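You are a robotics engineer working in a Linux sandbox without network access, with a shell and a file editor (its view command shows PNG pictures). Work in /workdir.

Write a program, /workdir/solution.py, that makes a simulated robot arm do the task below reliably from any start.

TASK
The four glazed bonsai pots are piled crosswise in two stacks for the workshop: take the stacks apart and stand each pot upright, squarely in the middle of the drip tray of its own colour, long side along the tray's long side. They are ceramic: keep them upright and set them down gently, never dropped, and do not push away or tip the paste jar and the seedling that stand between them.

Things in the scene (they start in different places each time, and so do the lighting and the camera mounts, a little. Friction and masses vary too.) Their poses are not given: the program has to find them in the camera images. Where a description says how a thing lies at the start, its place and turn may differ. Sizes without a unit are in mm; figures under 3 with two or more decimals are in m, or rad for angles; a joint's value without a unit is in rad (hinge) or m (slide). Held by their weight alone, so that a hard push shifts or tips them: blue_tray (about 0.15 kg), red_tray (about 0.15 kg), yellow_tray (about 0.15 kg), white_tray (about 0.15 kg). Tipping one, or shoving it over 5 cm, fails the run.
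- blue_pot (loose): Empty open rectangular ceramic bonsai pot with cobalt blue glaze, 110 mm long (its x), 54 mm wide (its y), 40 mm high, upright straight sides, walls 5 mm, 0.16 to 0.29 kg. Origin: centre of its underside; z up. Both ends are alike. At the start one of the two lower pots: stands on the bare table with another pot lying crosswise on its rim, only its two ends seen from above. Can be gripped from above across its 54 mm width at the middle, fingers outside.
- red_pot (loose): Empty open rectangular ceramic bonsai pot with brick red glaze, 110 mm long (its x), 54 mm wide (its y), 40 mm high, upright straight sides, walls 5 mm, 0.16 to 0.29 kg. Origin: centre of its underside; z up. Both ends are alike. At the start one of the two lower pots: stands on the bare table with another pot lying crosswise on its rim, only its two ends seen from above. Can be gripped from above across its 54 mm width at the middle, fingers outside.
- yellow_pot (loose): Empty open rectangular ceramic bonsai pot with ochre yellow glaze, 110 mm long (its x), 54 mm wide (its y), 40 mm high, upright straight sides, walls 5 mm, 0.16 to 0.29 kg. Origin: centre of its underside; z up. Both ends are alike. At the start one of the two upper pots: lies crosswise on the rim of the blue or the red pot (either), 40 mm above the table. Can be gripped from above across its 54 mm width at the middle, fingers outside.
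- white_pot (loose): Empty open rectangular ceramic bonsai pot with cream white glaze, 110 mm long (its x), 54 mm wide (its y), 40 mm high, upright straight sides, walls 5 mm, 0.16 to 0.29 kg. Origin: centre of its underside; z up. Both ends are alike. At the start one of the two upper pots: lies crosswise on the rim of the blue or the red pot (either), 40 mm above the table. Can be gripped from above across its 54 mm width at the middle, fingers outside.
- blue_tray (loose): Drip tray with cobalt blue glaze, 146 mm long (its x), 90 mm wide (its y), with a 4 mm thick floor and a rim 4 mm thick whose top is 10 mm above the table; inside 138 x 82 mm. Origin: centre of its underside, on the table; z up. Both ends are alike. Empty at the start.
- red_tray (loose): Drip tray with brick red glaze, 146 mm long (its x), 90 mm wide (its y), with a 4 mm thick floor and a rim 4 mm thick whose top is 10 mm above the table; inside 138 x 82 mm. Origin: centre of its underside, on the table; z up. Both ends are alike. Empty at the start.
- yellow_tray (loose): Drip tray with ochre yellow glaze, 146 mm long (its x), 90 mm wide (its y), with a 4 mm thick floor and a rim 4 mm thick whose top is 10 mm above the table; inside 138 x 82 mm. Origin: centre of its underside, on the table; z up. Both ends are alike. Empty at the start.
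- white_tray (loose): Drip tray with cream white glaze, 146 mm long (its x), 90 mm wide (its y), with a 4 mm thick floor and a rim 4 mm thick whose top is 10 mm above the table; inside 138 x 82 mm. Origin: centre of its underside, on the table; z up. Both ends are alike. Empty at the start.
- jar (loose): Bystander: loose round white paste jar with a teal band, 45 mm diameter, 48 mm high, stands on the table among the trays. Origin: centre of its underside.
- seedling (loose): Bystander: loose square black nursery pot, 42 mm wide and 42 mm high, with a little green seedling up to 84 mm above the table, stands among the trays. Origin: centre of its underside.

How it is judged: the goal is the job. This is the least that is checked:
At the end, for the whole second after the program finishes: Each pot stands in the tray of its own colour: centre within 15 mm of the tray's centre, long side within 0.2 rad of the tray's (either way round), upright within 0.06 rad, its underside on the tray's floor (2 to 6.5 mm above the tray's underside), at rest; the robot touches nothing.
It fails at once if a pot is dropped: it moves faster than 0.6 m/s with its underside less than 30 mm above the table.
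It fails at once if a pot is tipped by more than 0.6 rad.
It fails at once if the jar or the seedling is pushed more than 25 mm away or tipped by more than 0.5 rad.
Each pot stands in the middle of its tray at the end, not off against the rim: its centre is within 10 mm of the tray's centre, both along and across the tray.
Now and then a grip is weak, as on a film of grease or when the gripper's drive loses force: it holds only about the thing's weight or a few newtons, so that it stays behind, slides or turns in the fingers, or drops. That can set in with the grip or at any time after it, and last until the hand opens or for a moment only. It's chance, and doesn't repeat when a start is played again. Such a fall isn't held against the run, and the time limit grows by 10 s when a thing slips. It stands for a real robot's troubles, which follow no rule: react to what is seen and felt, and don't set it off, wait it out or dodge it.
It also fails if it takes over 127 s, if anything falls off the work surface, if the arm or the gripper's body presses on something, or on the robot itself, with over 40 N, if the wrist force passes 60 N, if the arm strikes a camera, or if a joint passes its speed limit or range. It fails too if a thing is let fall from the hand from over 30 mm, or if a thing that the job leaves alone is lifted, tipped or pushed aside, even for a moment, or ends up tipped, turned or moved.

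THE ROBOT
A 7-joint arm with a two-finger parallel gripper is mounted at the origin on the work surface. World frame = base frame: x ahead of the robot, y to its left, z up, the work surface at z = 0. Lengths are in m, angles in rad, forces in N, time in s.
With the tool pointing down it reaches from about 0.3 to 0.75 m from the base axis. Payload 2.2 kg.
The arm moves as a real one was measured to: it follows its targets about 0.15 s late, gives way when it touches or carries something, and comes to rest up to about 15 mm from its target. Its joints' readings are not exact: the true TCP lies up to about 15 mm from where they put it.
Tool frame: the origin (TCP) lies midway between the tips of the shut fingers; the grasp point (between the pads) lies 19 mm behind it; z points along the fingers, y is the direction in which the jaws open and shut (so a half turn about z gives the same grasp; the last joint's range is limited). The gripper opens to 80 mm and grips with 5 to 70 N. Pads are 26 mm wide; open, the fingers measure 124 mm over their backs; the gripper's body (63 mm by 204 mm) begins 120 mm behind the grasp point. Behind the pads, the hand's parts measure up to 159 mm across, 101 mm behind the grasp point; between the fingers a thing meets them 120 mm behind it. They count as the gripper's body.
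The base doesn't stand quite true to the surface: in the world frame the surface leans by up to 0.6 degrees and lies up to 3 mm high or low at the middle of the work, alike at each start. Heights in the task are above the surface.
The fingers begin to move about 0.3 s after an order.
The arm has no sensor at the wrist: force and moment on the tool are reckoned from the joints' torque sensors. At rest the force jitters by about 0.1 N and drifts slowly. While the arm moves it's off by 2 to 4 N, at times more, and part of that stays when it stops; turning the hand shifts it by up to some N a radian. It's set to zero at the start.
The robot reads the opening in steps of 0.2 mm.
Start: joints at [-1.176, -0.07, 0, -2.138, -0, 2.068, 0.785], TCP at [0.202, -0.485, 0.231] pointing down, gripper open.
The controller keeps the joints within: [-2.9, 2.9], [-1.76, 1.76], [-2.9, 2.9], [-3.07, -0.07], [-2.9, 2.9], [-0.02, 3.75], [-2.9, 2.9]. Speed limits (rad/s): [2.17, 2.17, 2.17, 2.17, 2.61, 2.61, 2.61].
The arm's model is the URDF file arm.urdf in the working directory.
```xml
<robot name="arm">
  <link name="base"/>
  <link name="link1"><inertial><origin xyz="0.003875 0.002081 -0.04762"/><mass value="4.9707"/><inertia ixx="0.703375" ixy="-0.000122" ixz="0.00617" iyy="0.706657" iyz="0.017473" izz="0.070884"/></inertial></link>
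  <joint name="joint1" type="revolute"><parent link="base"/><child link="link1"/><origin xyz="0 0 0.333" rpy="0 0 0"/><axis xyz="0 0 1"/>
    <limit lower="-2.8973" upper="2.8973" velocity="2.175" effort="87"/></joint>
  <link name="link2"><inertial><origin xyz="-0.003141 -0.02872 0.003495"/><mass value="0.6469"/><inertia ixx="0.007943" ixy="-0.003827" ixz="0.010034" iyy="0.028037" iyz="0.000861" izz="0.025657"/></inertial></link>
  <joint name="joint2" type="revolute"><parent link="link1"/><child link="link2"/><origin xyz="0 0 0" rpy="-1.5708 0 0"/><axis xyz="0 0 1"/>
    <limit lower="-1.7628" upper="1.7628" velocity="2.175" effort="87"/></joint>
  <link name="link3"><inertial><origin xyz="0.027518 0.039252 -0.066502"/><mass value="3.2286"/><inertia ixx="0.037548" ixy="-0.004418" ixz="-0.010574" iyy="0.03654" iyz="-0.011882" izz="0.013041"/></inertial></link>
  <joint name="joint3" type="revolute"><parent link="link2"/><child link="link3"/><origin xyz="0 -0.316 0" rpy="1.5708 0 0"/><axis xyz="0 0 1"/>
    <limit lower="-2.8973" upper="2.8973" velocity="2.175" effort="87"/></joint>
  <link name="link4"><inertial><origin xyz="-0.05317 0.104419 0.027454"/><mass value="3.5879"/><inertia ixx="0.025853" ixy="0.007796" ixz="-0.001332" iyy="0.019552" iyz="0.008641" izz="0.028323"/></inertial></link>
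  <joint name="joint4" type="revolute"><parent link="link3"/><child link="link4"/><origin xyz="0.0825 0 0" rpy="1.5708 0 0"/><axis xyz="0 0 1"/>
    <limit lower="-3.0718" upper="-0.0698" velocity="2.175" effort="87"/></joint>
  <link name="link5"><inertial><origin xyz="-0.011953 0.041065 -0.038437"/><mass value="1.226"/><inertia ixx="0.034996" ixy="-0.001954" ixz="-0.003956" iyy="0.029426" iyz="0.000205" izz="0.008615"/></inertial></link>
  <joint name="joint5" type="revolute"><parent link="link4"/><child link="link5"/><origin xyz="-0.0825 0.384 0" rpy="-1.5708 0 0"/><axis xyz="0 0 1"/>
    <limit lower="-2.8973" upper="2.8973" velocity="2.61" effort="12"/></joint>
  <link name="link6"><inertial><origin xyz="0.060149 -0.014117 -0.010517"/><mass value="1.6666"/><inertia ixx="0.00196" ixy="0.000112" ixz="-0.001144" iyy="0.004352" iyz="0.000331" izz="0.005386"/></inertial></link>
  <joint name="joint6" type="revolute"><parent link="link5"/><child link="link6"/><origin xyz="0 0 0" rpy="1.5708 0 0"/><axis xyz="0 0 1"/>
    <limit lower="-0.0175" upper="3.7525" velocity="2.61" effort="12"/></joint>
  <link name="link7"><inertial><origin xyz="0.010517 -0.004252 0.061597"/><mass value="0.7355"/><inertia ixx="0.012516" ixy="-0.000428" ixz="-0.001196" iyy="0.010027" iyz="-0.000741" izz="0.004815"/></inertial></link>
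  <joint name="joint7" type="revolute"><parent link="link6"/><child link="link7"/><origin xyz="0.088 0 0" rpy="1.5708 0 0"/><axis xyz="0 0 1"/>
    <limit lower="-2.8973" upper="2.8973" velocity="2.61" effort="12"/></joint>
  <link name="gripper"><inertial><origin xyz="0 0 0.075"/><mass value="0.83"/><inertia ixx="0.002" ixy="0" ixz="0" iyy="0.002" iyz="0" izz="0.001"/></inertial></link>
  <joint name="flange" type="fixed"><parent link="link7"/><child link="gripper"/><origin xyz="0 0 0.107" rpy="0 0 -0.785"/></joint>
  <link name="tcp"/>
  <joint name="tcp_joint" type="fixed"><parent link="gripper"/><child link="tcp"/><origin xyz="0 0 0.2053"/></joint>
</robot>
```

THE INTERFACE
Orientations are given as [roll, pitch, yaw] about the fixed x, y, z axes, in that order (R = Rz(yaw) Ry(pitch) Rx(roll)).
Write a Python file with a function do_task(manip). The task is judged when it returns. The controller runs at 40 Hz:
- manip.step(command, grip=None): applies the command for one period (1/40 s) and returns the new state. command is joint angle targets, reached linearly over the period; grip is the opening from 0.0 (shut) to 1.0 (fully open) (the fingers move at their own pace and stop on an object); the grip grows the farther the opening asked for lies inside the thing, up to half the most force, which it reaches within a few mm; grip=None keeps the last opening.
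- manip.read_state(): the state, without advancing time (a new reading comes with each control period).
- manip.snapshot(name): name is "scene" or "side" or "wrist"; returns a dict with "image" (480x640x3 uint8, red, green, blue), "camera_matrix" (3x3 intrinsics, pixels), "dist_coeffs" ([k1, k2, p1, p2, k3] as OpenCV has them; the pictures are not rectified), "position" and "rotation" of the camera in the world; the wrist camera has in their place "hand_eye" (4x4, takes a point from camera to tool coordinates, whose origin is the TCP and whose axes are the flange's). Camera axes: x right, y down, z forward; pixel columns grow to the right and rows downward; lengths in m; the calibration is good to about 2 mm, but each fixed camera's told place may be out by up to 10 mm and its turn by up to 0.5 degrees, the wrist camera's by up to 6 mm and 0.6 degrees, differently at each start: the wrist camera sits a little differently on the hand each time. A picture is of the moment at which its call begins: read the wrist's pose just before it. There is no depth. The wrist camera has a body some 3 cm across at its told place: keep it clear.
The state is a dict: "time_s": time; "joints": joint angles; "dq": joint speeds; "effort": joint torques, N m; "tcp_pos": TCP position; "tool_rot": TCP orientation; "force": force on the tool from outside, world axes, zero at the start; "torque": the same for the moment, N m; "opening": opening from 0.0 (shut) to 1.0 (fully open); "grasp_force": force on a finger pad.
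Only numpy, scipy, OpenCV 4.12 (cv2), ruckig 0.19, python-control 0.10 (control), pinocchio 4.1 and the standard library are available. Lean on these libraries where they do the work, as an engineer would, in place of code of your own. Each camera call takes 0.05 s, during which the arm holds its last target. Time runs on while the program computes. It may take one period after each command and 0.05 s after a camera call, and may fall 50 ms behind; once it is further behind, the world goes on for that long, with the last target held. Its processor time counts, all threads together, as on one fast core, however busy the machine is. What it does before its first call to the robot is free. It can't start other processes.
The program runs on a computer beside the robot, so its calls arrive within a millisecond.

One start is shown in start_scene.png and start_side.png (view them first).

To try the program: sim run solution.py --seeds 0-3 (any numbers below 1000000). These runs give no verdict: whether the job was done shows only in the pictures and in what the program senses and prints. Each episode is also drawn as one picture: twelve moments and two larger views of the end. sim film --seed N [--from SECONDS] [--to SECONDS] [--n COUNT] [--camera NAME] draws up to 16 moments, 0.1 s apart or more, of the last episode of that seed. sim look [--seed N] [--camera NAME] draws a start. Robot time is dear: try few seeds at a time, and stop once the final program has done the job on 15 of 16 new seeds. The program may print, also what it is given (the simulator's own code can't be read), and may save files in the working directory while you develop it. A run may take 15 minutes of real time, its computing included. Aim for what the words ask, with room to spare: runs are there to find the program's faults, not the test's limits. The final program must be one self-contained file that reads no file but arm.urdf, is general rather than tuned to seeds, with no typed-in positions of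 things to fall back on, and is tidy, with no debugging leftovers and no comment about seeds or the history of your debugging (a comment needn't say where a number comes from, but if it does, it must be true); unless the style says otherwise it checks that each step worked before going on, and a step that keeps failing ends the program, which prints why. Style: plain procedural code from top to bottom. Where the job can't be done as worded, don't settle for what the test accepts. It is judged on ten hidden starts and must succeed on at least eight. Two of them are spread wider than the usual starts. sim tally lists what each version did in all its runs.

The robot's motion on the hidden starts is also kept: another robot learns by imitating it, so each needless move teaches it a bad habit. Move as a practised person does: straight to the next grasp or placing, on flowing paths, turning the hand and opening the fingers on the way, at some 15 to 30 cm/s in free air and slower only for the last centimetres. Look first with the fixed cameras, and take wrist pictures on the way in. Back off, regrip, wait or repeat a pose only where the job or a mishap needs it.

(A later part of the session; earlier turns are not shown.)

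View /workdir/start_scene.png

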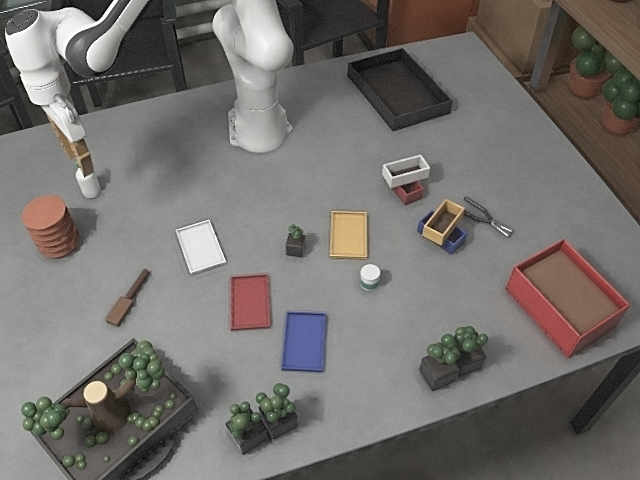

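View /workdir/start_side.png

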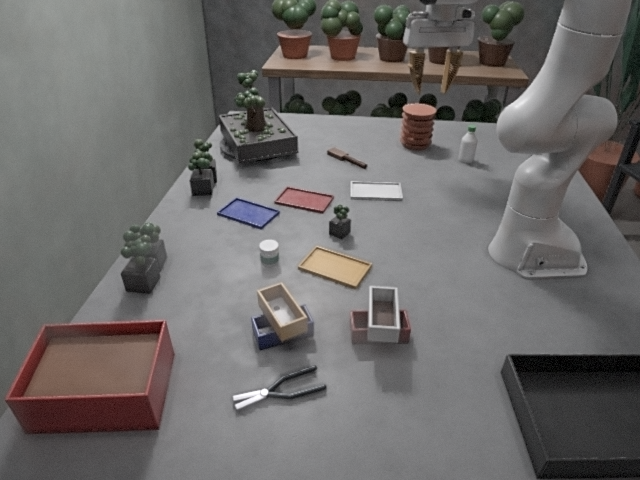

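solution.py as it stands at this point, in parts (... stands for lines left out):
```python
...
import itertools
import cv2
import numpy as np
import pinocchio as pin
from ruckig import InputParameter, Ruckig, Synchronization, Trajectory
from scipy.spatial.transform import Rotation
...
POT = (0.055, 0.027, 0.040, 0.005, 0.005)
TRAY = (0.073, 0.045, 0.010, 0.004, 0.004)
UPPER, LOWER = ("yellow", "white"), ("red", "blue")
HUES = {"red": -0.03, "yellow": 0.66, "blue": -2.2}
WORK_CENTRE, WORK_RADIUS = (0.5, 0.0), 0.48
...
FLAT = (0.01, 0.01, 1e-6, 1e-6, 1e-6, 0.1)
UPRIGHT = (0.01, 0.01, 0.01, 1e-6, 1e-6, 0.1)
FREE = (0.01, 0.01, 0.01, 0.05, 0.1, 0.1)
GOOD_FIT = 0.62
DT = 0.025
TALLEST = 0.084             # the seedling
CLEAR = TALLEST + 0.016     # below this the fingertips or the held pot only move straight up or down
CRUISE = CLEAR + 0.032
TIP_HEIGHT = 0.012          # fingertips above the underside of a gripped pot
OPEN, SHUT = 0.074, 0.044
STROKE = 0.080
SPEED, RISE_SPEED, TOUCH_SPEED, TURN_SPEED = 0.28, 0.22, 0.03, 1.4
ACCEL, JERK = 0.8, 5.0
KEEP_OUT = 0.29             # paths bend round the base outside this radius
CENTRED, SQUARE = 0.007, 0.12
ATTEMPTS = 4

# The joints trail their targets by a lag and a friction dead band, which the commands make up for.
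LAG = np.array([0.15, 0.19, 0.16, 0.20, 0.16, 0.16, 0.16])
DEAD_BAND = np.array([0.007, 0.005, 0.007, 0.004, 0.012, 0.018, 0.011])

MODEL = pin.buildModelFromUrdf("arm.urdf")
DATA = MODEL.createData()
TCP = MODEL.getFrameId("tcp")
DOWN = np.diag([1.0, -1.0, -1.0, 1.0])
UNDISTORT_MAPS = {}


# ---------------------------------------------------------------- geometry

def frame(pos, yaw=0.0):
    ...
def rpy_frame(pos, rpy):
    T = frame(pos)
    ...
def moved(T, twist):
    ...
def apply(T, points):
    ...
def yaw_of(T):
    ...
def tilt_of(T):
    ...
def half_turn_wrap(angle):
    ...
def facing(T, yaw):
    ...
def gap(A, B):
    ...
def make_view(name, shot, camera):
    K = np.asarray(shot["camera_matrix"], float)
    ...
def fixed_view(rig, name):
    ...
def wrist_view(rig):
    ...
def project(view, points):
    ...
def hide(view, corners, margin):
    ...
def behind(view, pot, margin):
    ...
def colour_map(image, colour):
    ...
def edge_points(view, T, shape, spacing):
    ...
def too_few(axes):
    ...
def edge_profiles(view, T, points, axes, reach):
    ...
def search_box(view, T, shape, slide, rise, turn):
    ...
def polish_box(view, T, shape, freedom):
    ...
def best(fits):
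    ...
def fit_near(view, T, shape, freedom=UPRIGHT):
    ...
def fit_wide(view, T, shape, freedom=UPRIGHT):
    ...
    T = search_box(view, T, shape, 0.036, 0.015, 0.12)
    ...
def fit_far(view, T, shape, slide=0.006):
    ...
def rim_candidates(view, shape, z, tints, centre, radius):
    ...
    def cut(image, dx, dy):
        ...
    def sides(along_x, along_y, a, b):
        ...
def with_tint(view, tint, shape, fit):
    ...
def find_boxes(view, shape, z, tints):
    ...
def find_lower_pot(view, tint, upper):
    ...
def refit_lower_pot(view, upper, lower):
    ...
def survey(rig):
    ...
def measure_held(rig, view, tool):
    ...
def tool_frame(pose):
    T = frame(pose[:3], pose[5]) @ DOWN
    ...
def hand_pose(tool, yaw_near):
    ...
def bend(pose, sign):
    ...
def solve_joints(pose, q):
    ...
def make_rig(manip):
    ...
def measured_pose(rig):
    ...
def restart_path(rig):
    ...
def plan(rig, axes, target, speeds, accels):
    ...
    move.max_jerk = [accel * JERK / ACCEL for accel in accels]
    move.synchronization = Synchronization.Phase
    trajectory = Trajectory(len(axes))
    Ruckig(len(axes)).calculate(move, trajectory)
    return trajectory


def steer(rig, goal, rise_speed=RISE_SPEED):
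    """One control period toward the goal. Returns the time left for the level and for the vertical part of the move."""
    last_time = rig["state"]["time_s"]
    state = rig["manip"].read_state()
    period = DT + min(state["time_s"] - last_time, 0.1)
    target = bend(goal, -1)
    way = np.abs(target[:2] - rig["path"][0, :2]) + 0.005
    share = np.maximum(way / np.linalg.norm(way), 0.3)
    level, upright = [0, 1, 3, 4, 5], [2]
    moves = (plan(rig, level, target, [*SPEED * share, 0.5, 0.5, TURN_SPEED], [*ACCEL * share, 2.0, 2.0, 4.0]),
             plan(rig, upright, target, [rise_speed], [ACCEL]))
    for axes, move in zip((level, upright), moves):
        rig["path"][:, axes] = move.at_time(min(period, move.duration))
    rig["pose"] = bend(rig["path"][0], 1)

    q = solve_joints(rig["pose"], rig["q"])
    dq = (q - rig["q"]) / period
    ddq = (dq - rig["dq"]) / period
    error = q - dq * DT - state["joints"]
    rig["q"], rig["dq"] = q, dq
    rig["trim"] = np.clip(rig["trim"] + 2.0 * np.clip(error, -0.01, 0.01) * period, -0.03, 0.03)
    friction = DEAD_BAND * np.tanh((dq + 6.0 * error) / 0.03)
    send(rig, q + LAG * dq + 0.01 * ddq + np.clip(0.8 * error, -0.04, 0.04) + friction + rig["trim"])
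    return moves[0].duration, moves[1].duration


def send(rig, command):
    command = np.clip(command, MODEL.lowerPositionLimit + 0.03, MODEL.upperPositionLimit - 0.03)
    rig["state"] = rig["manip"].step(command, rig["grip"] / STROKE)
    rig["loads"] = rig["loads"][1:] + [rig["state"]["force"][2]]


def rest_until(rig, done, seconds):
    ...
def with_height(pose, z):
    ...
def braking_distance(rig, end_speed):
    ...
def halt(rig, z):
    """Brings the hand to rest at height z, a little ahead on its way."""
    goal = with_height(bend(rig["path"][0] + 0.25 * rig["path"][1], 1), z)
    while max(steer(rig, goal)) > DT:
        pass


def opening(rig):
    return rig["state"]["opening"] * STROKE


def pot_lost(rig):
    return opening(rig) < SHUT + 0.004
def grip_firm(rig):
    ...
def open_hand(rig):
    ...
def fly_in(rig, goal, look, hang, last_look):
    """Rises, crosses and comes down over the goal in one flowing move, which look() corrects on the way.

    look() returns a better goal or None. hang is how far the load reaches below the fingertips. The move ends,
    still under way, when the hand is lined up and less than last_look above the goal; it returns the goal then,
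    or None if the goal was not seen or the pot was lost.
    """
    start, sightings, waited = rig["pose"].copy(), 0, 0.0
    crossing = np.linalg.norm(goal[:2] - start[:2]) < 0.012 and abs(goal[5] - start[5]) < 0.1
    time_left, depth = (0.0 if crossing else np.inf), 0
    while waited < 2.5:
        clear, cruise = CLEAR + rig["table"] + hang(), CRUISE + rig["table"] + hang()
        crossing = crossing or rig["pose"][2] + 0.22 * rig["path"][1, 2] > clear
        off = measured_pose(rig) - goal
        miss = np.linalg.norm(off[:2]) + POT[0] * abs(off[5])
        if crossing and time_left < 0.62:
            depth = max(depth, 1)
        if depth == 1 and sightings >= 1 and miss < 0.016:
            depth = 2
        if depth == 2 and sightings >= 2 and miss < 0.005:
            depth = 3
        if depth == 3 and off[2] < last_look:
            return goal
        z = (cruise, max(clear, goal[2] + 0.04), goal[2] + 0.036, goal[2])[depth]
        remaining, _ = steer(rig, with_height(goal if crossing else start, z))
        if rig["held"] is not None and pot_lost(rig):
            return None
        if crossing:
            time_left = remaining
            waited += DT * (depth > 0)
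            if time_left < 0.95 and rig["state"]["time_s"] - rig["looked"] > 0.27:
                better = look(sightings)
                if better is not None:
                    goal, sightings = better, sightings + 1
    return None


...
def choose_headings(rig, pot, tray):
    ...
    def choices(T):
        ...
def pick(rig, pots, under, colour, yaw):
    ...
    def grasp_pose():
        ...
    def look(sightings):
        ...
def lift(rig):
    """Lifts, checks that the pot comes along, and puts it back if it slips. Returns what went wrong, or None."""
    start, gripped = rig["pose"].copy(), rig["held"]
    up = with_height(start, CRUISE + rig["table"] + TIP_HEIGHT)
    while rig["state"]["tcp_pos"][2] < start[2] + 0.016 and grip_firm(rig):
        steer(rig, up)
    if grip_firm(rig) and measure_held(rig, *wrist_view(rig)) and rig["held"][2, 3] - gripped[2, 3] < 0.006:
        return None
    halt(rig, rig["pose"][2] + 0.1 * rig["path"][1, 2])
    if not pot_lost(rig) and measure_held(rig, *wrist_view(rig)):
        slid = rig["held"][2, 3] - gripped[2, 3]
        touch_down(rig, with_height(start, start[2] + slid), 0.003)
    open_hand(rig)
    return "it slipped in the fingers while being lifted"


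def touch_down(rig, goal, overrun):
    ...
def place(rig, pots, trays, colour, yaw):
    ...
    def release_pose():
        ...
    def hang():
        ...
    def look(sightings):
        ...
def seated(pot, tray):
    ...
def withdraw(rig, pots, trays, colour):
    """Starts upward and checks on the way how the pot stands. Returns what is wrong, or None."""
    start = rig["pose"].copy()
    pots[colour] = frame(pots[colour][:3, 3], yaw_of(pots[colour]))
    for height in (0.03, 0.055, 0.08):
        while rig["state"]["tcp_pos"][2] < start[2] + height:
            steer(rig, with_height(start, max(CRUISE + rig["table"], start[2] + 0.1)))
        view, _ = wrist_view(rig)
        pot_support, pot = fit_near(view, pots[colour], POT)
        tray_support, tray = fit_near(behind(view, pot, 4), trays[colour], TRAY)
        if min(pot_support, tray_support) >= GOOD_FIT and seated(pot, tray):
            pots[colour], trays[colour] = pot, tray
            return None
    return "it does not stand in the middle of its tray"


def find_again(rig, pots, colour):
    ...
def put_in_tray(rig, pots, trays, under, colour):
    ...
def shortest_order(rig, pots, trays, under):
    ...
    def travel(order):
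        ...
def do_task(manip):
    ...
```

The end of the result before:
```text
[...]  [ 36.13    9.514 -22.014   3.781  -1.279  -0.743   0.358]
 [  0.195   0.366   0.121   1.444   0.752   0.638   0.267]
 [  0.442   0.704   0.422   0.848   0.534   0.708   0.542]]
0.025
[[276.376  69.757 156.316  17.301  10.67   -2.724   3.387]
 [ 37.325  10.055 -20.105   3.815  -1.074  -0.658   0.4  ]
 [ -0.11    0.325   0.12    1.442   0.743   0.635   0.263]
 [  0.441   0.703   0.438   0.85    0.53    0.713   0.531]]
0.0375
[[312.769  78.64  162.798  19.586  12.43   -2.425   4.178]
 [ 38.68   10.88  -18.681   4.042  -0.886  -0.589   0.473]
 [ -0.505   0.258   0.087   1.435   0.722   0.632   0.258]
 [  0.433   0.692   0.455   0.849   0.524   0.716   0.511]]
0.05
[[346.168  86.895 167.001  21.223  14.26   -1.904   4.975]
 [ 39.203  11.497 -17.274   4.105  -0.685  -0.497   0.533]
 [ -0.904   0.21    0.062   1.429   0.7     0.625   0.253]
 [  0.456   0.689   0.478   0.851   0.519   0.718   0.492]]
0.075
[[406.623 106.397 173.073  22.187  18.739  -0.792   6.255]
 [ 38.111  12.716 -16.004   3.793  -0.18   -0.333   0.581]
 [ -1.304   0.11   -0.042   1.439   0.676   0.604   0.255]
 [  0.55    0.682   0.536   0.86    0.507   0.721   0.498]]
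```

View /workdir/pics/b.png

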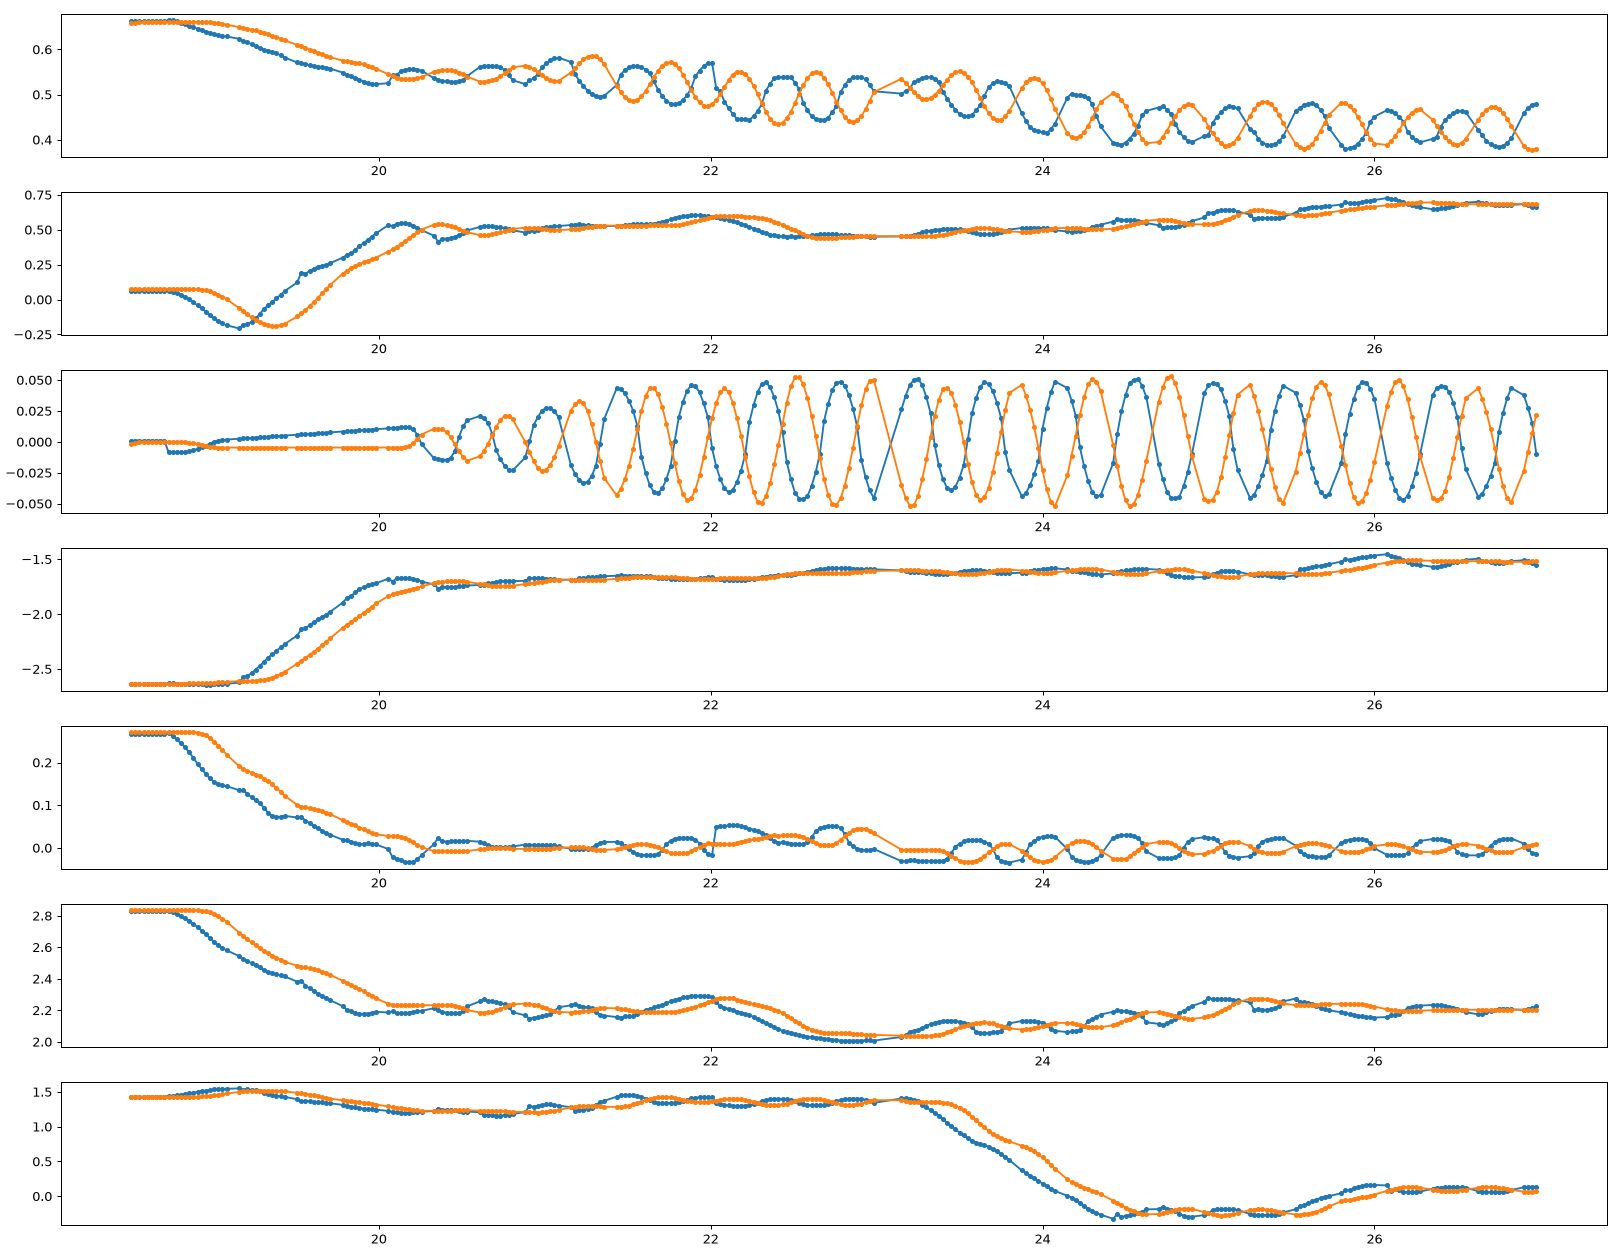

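```bash
cd /workdir; cat > plant.py <<'E'
import numpy as np,pinocchio as pin,pickle
M=pin.buildModelFromUrdf('arm.urdf');D=M.createData();H=0.005
def unpack(x): e=np.exp(x[:21]); return e[:7],e[7:14]*e[:7],e[14:21]*e[:7],x[21],abs(x[22]),x[23:30]
def adv(q,v,c,P,Mq):
    K,B,F,_,arm,bias=P
    visc=B+F/np.sqrt(v*v+0.004**2)
    v=np.linalg.solve(Mq+np.diag(arm+H*visc),Mq@v+arm*v+H*K*(c+bias-q))
    return q+H*v,v
def mass(q): m=pin.crba(M,D,q); return np.triu(m)+np.triu(m,1).T
def simulate(x,T,C,Q,DQ):
    P=unpack(x); tt=np.sort(np.r_[T,T-0.0249]); cc=np.empty((len(tt),7)); cc[1::2]=C; cc[0::2]=np.r_[C[:1],C[:-1]]
    i0=7; ts=np.arange(T[i0],T[-1]+H,H); c=np.array([np.interp(ts-P[3],tt,cc[:,j]) for j in range(7)]).T
    q,v=Q[i0].copy(),DQ[i0].copy(); out=[]
    for k in range(len(ts)):
        if k%10==0: Mq=mass(q)
        out.append(q); q,v=adv(q,v,c[k],P,Mq)
    out=np.array(out); return np.array([np.interp(T[i0:],ts,out[:,j]) for j in range(7)]).T-Q[i0:]
if __name__=='__main__':
    from scipy.optimize import least_squares
    np.set_printoptions(precision=4,suppress=True,linewidth=200)
    sets=pickle.load(open('data/sets.pkl','rb'))
    x0=np.r_[np.log([400,400,300,300,100,60,40]),np.log([.08]*7),np.log([.01]*7),.08,.1,np.zeros(7)]
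    r=least_squares(lambda x:np.r_[np.concatenate([simulate(x,*s[:4]).ravel() for s in sets]),0.003*(x-x0)],x0,diff_step=None,max_nfev=25,loss='soft_l1',f_scale=.004,x_scale=np.r_[np.ones(21),.03,.1,np.full(7,.01)])
    P=unpack(r.x); print('K',P[0],'\ntau',P[1]/P[0],'\ndead',P[2]/P[0],'\n',P[3:]); np.save('data/plant.npy',r.x)
    for s in sets: print(simulate(r.x,*s[:4]).std(0))
E
OMP_NUM_THREADS=1 python plant.py
```

```text
K [ 700.7481  255.1749 8953.6458 5223.4258  411.8233   13.5578  146.1961] 
tau [0.0474 0.1094 0.0676 0.1272 0.058  0.088  0.056 ] 
dead [0.0194 0.0137 0.0139 0.0064 0.0176 0.0342 0.0212] 
 (np.float64(0.09575745725596854), np.float64(0.06761402497930374), array([-0.0041,  0.0097,  0.0202, -0.0009, -0.0006,  0.0082,  0.0069]))
[0.0071 0.0118 0.0033 0.0074 0.0002 0.0096 0.0034]
[0.0074 0.0071 0.0041 0.0238 0.0026 0.017  0.0053]
[0.0016 0.0158 0.0056 0.0139 0.0024 0.0194 0.0051]
[0.0041 0.0099 0.0186 0.0095 0.0084 0.0122 0.0298]
[0.0064 0.0054 0.0078 0.0045 0.0001 0.0077 0.0063]
```

```bash
cd /workdir; python - <<'E'
s=open('plant.py').read()
a=s.index('def unpack'); b=s.index('def simulate')
s=s[:a]+'''FID=M.getFrameId('gripper')
def unpack(x): e=np.exp(x[:25]); return e[:7],e[7:14],e[14:21],x[25],abs(x[26]),x[27:34],np.repeat(e[21:23],3),np.repeat(e[23:25],3)
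def adv(q,v,c,P,G,ext=0):
    _,_,F,_,arm,bias,_,_=P; Mq,K,B=G
    v=np.linalg.solve(Mq+H*B+np.diag(H*F/np.sqrt(v*v+0.004**2)),Mq@v+H*(K@(c-q)+bias+ext))
    return q+H*v,v
def mass(q,P):
    m=pin.crba(M,D,q); J=pin.computeFrameJacobian(M,D,q,FID,pin.LOCAL_WORLD_ALIGNED)
    return np.triu(m)+np.triu(m,1).T+P[4]*np.eye(7),np.diag(P[0])+J.T*P[6]@J,np.diag(P[1])+J.T*P[7]@J
'''+s[b:]
s=s.replace('mass(q)\n','mass(q,P)\n').replace("np.log([400,400,300,300,100,60,40]),np.log([.08]*7),np.log([.01]*7),.08,.1,","np.log([40,30,50,25,35,25,10,4,6,5,5,3,2,1,1,1,1,1,.7,.5,.3,750,15,37,2]),.06,.1,")
s=s.replace("np.ones(21),.03,.1,np.full(7,.01)","np.ones(25),.03,.1,np.full(7,.3)").replace("print('K',P[0],'\\ntau',P[1]/P[0],'\\ndead',P[2]/P[0],'\\n',P[3:])","print(*P,sep='\\n')")
open('plant.py','w').write(s)
E
OMP_NUM_THREADS=1 python plant.py
```

```text
[30.7534 24.8286 41.0554 17.116  33.3828 29.6918  9.0356]
[4.6127 5.4371 4.4953 5.1847 2.5944 2.5441 0.9449]
[1.0379 1.3701 1.0076 0.6285 1.0141 1.0364 0.3786]
0.06146171877602005
0.04573605575128935
[ 0.0875  0.811   0.0524 -0.4325 -0.2295 -0.0969 -0.0202]
[703.7966 703.7966 703.7966  14.1958  14.1958  14.1958]
[34.058  34.058  34.058   2.1862  2.1862  2.1862]
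[0.0029 0.0013 0.0038 0.0011 0.0006 0.0013 0.0016]
[0.0014 0.0021 0.0011 0.0018 0.0006 0.0019 0.0011]
[0.0004 0.0018 0.0004 0.0013 0.0015 0.0018 0.0016]
[0.001  0.0015 0.0022 0.0017 0.0019 0.0025 0.0023]
[0.0041 0.0014 0.0039 0.0014 0.0008 0.0021 0.0032]
```

```bash
cd /workdir; python - <<'E'
s=open('solution.py').read()
def R(a,b):
    global s
    assert s.count(a)>=1,a
    s=s.replace(a,b)
a=s.index('# The joints trail'); b=s.index('MODEL = pin')
s=s[:a]+'''# The arm follows its targets after a delay, like springs and dampers in the joints and at the flange, with dry
# friction. The figures were fitted to logged motion.
JOINT_STIFFNESS = np.diag([31, 25, 41, 17, 33, 30, 9])
JOINT_DAMPING = np.diag([4.6, 5.4, 4.5, 5.2, 2.6, 2.5, 0.95])
FLANGE_STIFFNESS = np.diag([700, 700, 700, 14, 14, 14])
FLANGE_DAMPING = np.diag([34, 34, 34, 2.2, 2.2, 2.2])
FRICTION = np.array([1.0, 1.35, 1.0, 0.6, 1.0, 1.0, 0.38])
DELAY = 0.065

'''+s[b:]
R('TCP = MODEL.getFrameId("tcp")','TCP, FLANGE = MODEL.getFrameId("tcp"), MODEL.getFrameId("gripper")')
a=s.index('    error = q - dq * DT'); b=s.index('    return moves[0].duration')
s=s[:a]+'''    rig["q"], rig["dq"] = q, dq
    rig["trail"] = rig["trail"][-7:] + [(state["time_s"] + DT, q)]
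    times, joints = zip(*rig["trail"])
    error = np.array([np.interp(state["time_s"] - DELAY, times, joint) for joint in np.transpose(joints)]) - state["joints"]
    rig["trim"] = np.clip(rig["trim"] + 2.5 * np.clip(error, -0.02, 0.02) * period, -0.05, 0.05)

    J = pin.computeFrameJacobian(MODEL, DATA, q, FLANGE, pin.LOCAL_WORLD_ALIGNED)
    torque = ((JOINT_DAMPING + J.T @ FLANGE_DAMPING @ J) @ dq + 0.8 * FRICTION * np.tanh(dq / 0.015)
              + pin.rnea(MODEL, DATA, q, dq, ddq) - pin.computeGeneralizedGravity(MODEL, DATA, q))
    lead = np.linalg.solve(JOINT_STIFFNESS + J.T @ FLANGE_STIFFNESS @ J, torque)
    if picture_next:
        lead += dq * 1.5 * DT
    send(rig, q + lead + rig["trim"])
'''+s[b:]
R('''def steer(rig, goal, rise_speed=RISE_SPEED):
    """One control period toward the goal. Returns the time left for the level and for the vertical part of the move."""''','''def steer(rig, goal, rise_speed=RISE_SPEED, picture_next=False):
    """One control period toward the goal. Returns the time left for the level and for the vertical part of the move.

    A picture freezes the target for two periods, so before one the target is set further ahead.
    """''')
R('''np.zeros(7)


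def plan''','''np.zeros(7)
    rig["trail"] = [(rig["state"]["time_s"], rig["q"])]


def plan''')
R('''        remaining, _ = steer(rig, with_height(goal if crossing else start, z))
''','''        picture = crossing and time_left < 0.95 and rig["state"]["time_s"] - rig["looked"] > 0.27
        remaining, _ = steer(rig, with_height(goal if crossing else start, z), picture_next=picture)
''')
R('''            if time_left < 0.95 and rig["state"]["time_s"] - rig["looked"] > 0.27:
                better = look(sightings)
                if better is not None:
                    goal, sightings = better, sightings + 1
''','''        better = look(sightings) if picture else None
        if better is not None:
            goal, sightings = better, sightings + 1
''')
R('''    while rig["state"]["tcp_pos"][2] < start[2] + 0.016 and grip_firm(rig):
        steer(rig, up)
''','''    rise_for_picture(rig, up, start[2] + 0.014)
''')
R('''        while rig["state"]["tcp_pos"][2] < start[2] + height:
            steer(rig, with_height(start, max(CRUISE + rig["table"], start[2] + 0.1)))
''','''        rise_for_picture(rig, with_height(start, max(CRUISE + rig["table"], start[2] + 0.1)), start[2] + height)
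''')
R('''def opening(rig):''','''def rise_for_picture(rig, goal, z):
    """Moves toward the goal until the hand passes height z, and leaves it under way."""
    while rig["pose"][2] - DELAY * rig["path"][1, 2] < z:
        steer(rig, goal)
    steer(rig, goal, picture_next=True)


def opening(rig):''')
open('solution.py','w').write(s)
E
cat > off.py <<'E'
import sys,plant,numpy as np, solution as S, ana
from solution import *
class Fake:
    def __init__(s,seed):
        r=np.random.default_rng(seed); x=np.load('data/plant.npy')
        if seed: x[:14]+=r.normal(0,.1,14); x[14:21]+=r.normal(0,.25,7); x[25]+=r.normal(0,.01)
        s.P=plant.unpack(x); s.q=np.array([-1.176,-.07,0,-2.138,0,2.068,.785]); s.v=np.zeros(7); s.t=0; s.cs=[s.q]*40; s.L={'steps':[],'shots':[]}; s.m=0
    def read_state(s):
        pin.framesForwardKinematics(plant.M,plant.D,s.q); T=plant.D.oMf[TCP]
        return dict(time_s=s.t,joints=s.q.copy(),tcp_pos=T.translation.copy(),tool_rot=pin.rpy.matrixToRpy(T.rotation),force=np.zeros(3),opening=1,grasp_force=0)
    def run(s,c):
        c0=s.cs[-1]; G=plant.mass(s.q,s.P); J=pin.computeFrameJacobian(plant.M,plant.D,s.q,TCP,pin.LOCAL_WORLD_ALIGNED)
        for k in range(5):
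            s.cs.append(c0+(c-c0)*(k+1)/5); s.q,s.v=plant.adv(s.q,s.v,s.cs[-2-round(s.P[3]/.005)],s.P,G,-J[2]*s.m*9.8)
        s.t+=DT
    def step(s,c,g):
        s.run(c); st=s.read_state(); s.L['steps'].append((c,g,st,rig['pose'].copy())); return st
    def hold(s): s.L['shots'].append(('w',s.read_state(),0)); rig['looked']=s.t; s.run(s.cs[-1]); s.run(s.cs[-1])
for seed in range(6):
    m=Fake(seed); rig=make_rig(m); r=np.random.default_rng(1); out=[]
    for i,g in enumerate(([.45,0,.052,0,0,-.9],[.71,-.16,.016,0,0,.39],[.45,0,.012,0,0,.6],[.36,.28,.016,0,0,-.2],[.57,.35,.052,0,0,.1],[.6,-.3,.016,0,0,0])):
        g=np.array(g,float); g2=g+np.r_[r.normal(0,.01,2),0,0,0,.04]; m.m=.25*(i%2)
        def look(n): m.hold(); return g2+np.r_[r.normal(0,.001,2),0,0,0,0]
        goal=fly_in(rig,g,look,lambda:.012*(i%2),.042)
        while max(steer(rig,goal))>DT: pass
        for _ in range(3): steer(rig,goal)
        out.append(((measured_pose(rig)-goal)*1e3).round().astype(int).tolist())
        rest_until(rig,lambda:False,.3)
    print(round(m.t,1),out)
    if seed==1: ana.plot(m.L,0,30)
E
python off.py
```

View /workdir/pics/a.png

```text
20.1 [[0, -1, -1, -1, -4, 1], [1, 0, 2, -2, -7, -12], [4, -1, -2, 0, -4, 0], [2, 0, 0, 2, -4, 6], [0, 0, -1, 2, -5, -2], [3, -1, 1, -3, -9, 2]]
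Traceback (most recent call last):
  File "/workdir/off.py", line 25, in <module>
    while max(steer(rig,goal))>DT: pass
              ~~~~~^^^^^^^^^^
  File "/workdir/solution.py", line 466, in steer
    moves = (plan(rig, level, target, [*SPEED * share, 0.5, 0.5, TURN_SPEED], [*ACCEL * share, 2.0, 2.0, 4.0]),
             ~~~~^^^^^^^^^^^^^^^^^^^^^^^^^^^^^^^^^^^^^^^^^^^^^^^^^^^^^^^^^^^^^^^^^^^^^^^^^^^^^^^^^^^^^^^^^^^^^
  File "/workdir/solution.py", line 450, in plan
    Ruckig(len(axes)).calculate(move, trajectory)
    ~~~~~~~~~~~~~~~~~~~~~~~~~~~^^^^^^^^^^^^^^^^^^
ruckig.RuckigError: 
[ruckig] error in step 2 in dof: 0 for t sync: 0.000000 input: 
inp.synchronization = Synchronization.Phase
inp.current_position = [0.569116619902289, 0.3500644415121993, 1.191140873624686e-22, -3.553567995138606e-21, 0.14]
inp.current_velocity = [1.025418085945486e-17, -6.88214269644119e-22, 1.552693518946982e-20, -2.907946918990114e-20, -1.029353406680099e-20]
inp.current_acceleration = [-7.665309359472516e-15, 0, 5.421010862427522e-18, -4.553649124439119e-18, 5.177065373618284e-18]
inp.target_position = [0.569116619902289, 0.3500644415121993, 0, 0, 0.14]
inp.target_velocity = [0, 0, 0, 0, 0]
inp.target_acceleration = [0, 0, 0, 0, 0]
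inp.max_velocity = [0.1979898987322333, 0.1979898987322333, 0.5, 0.5, 1.4]
inp.max_acceleration = [0.5656854249492381, 0.5656854249492381, 2, 2, 4]
inp.max_jerk = [3.535533905932738, 3.535533905932738, 12.5, 12.5, 25]
inp.max_position = [inf, inf, inf, inf, inf]
inp.min_position = [-inf, -inf, -inf, -inf, -inf]
```

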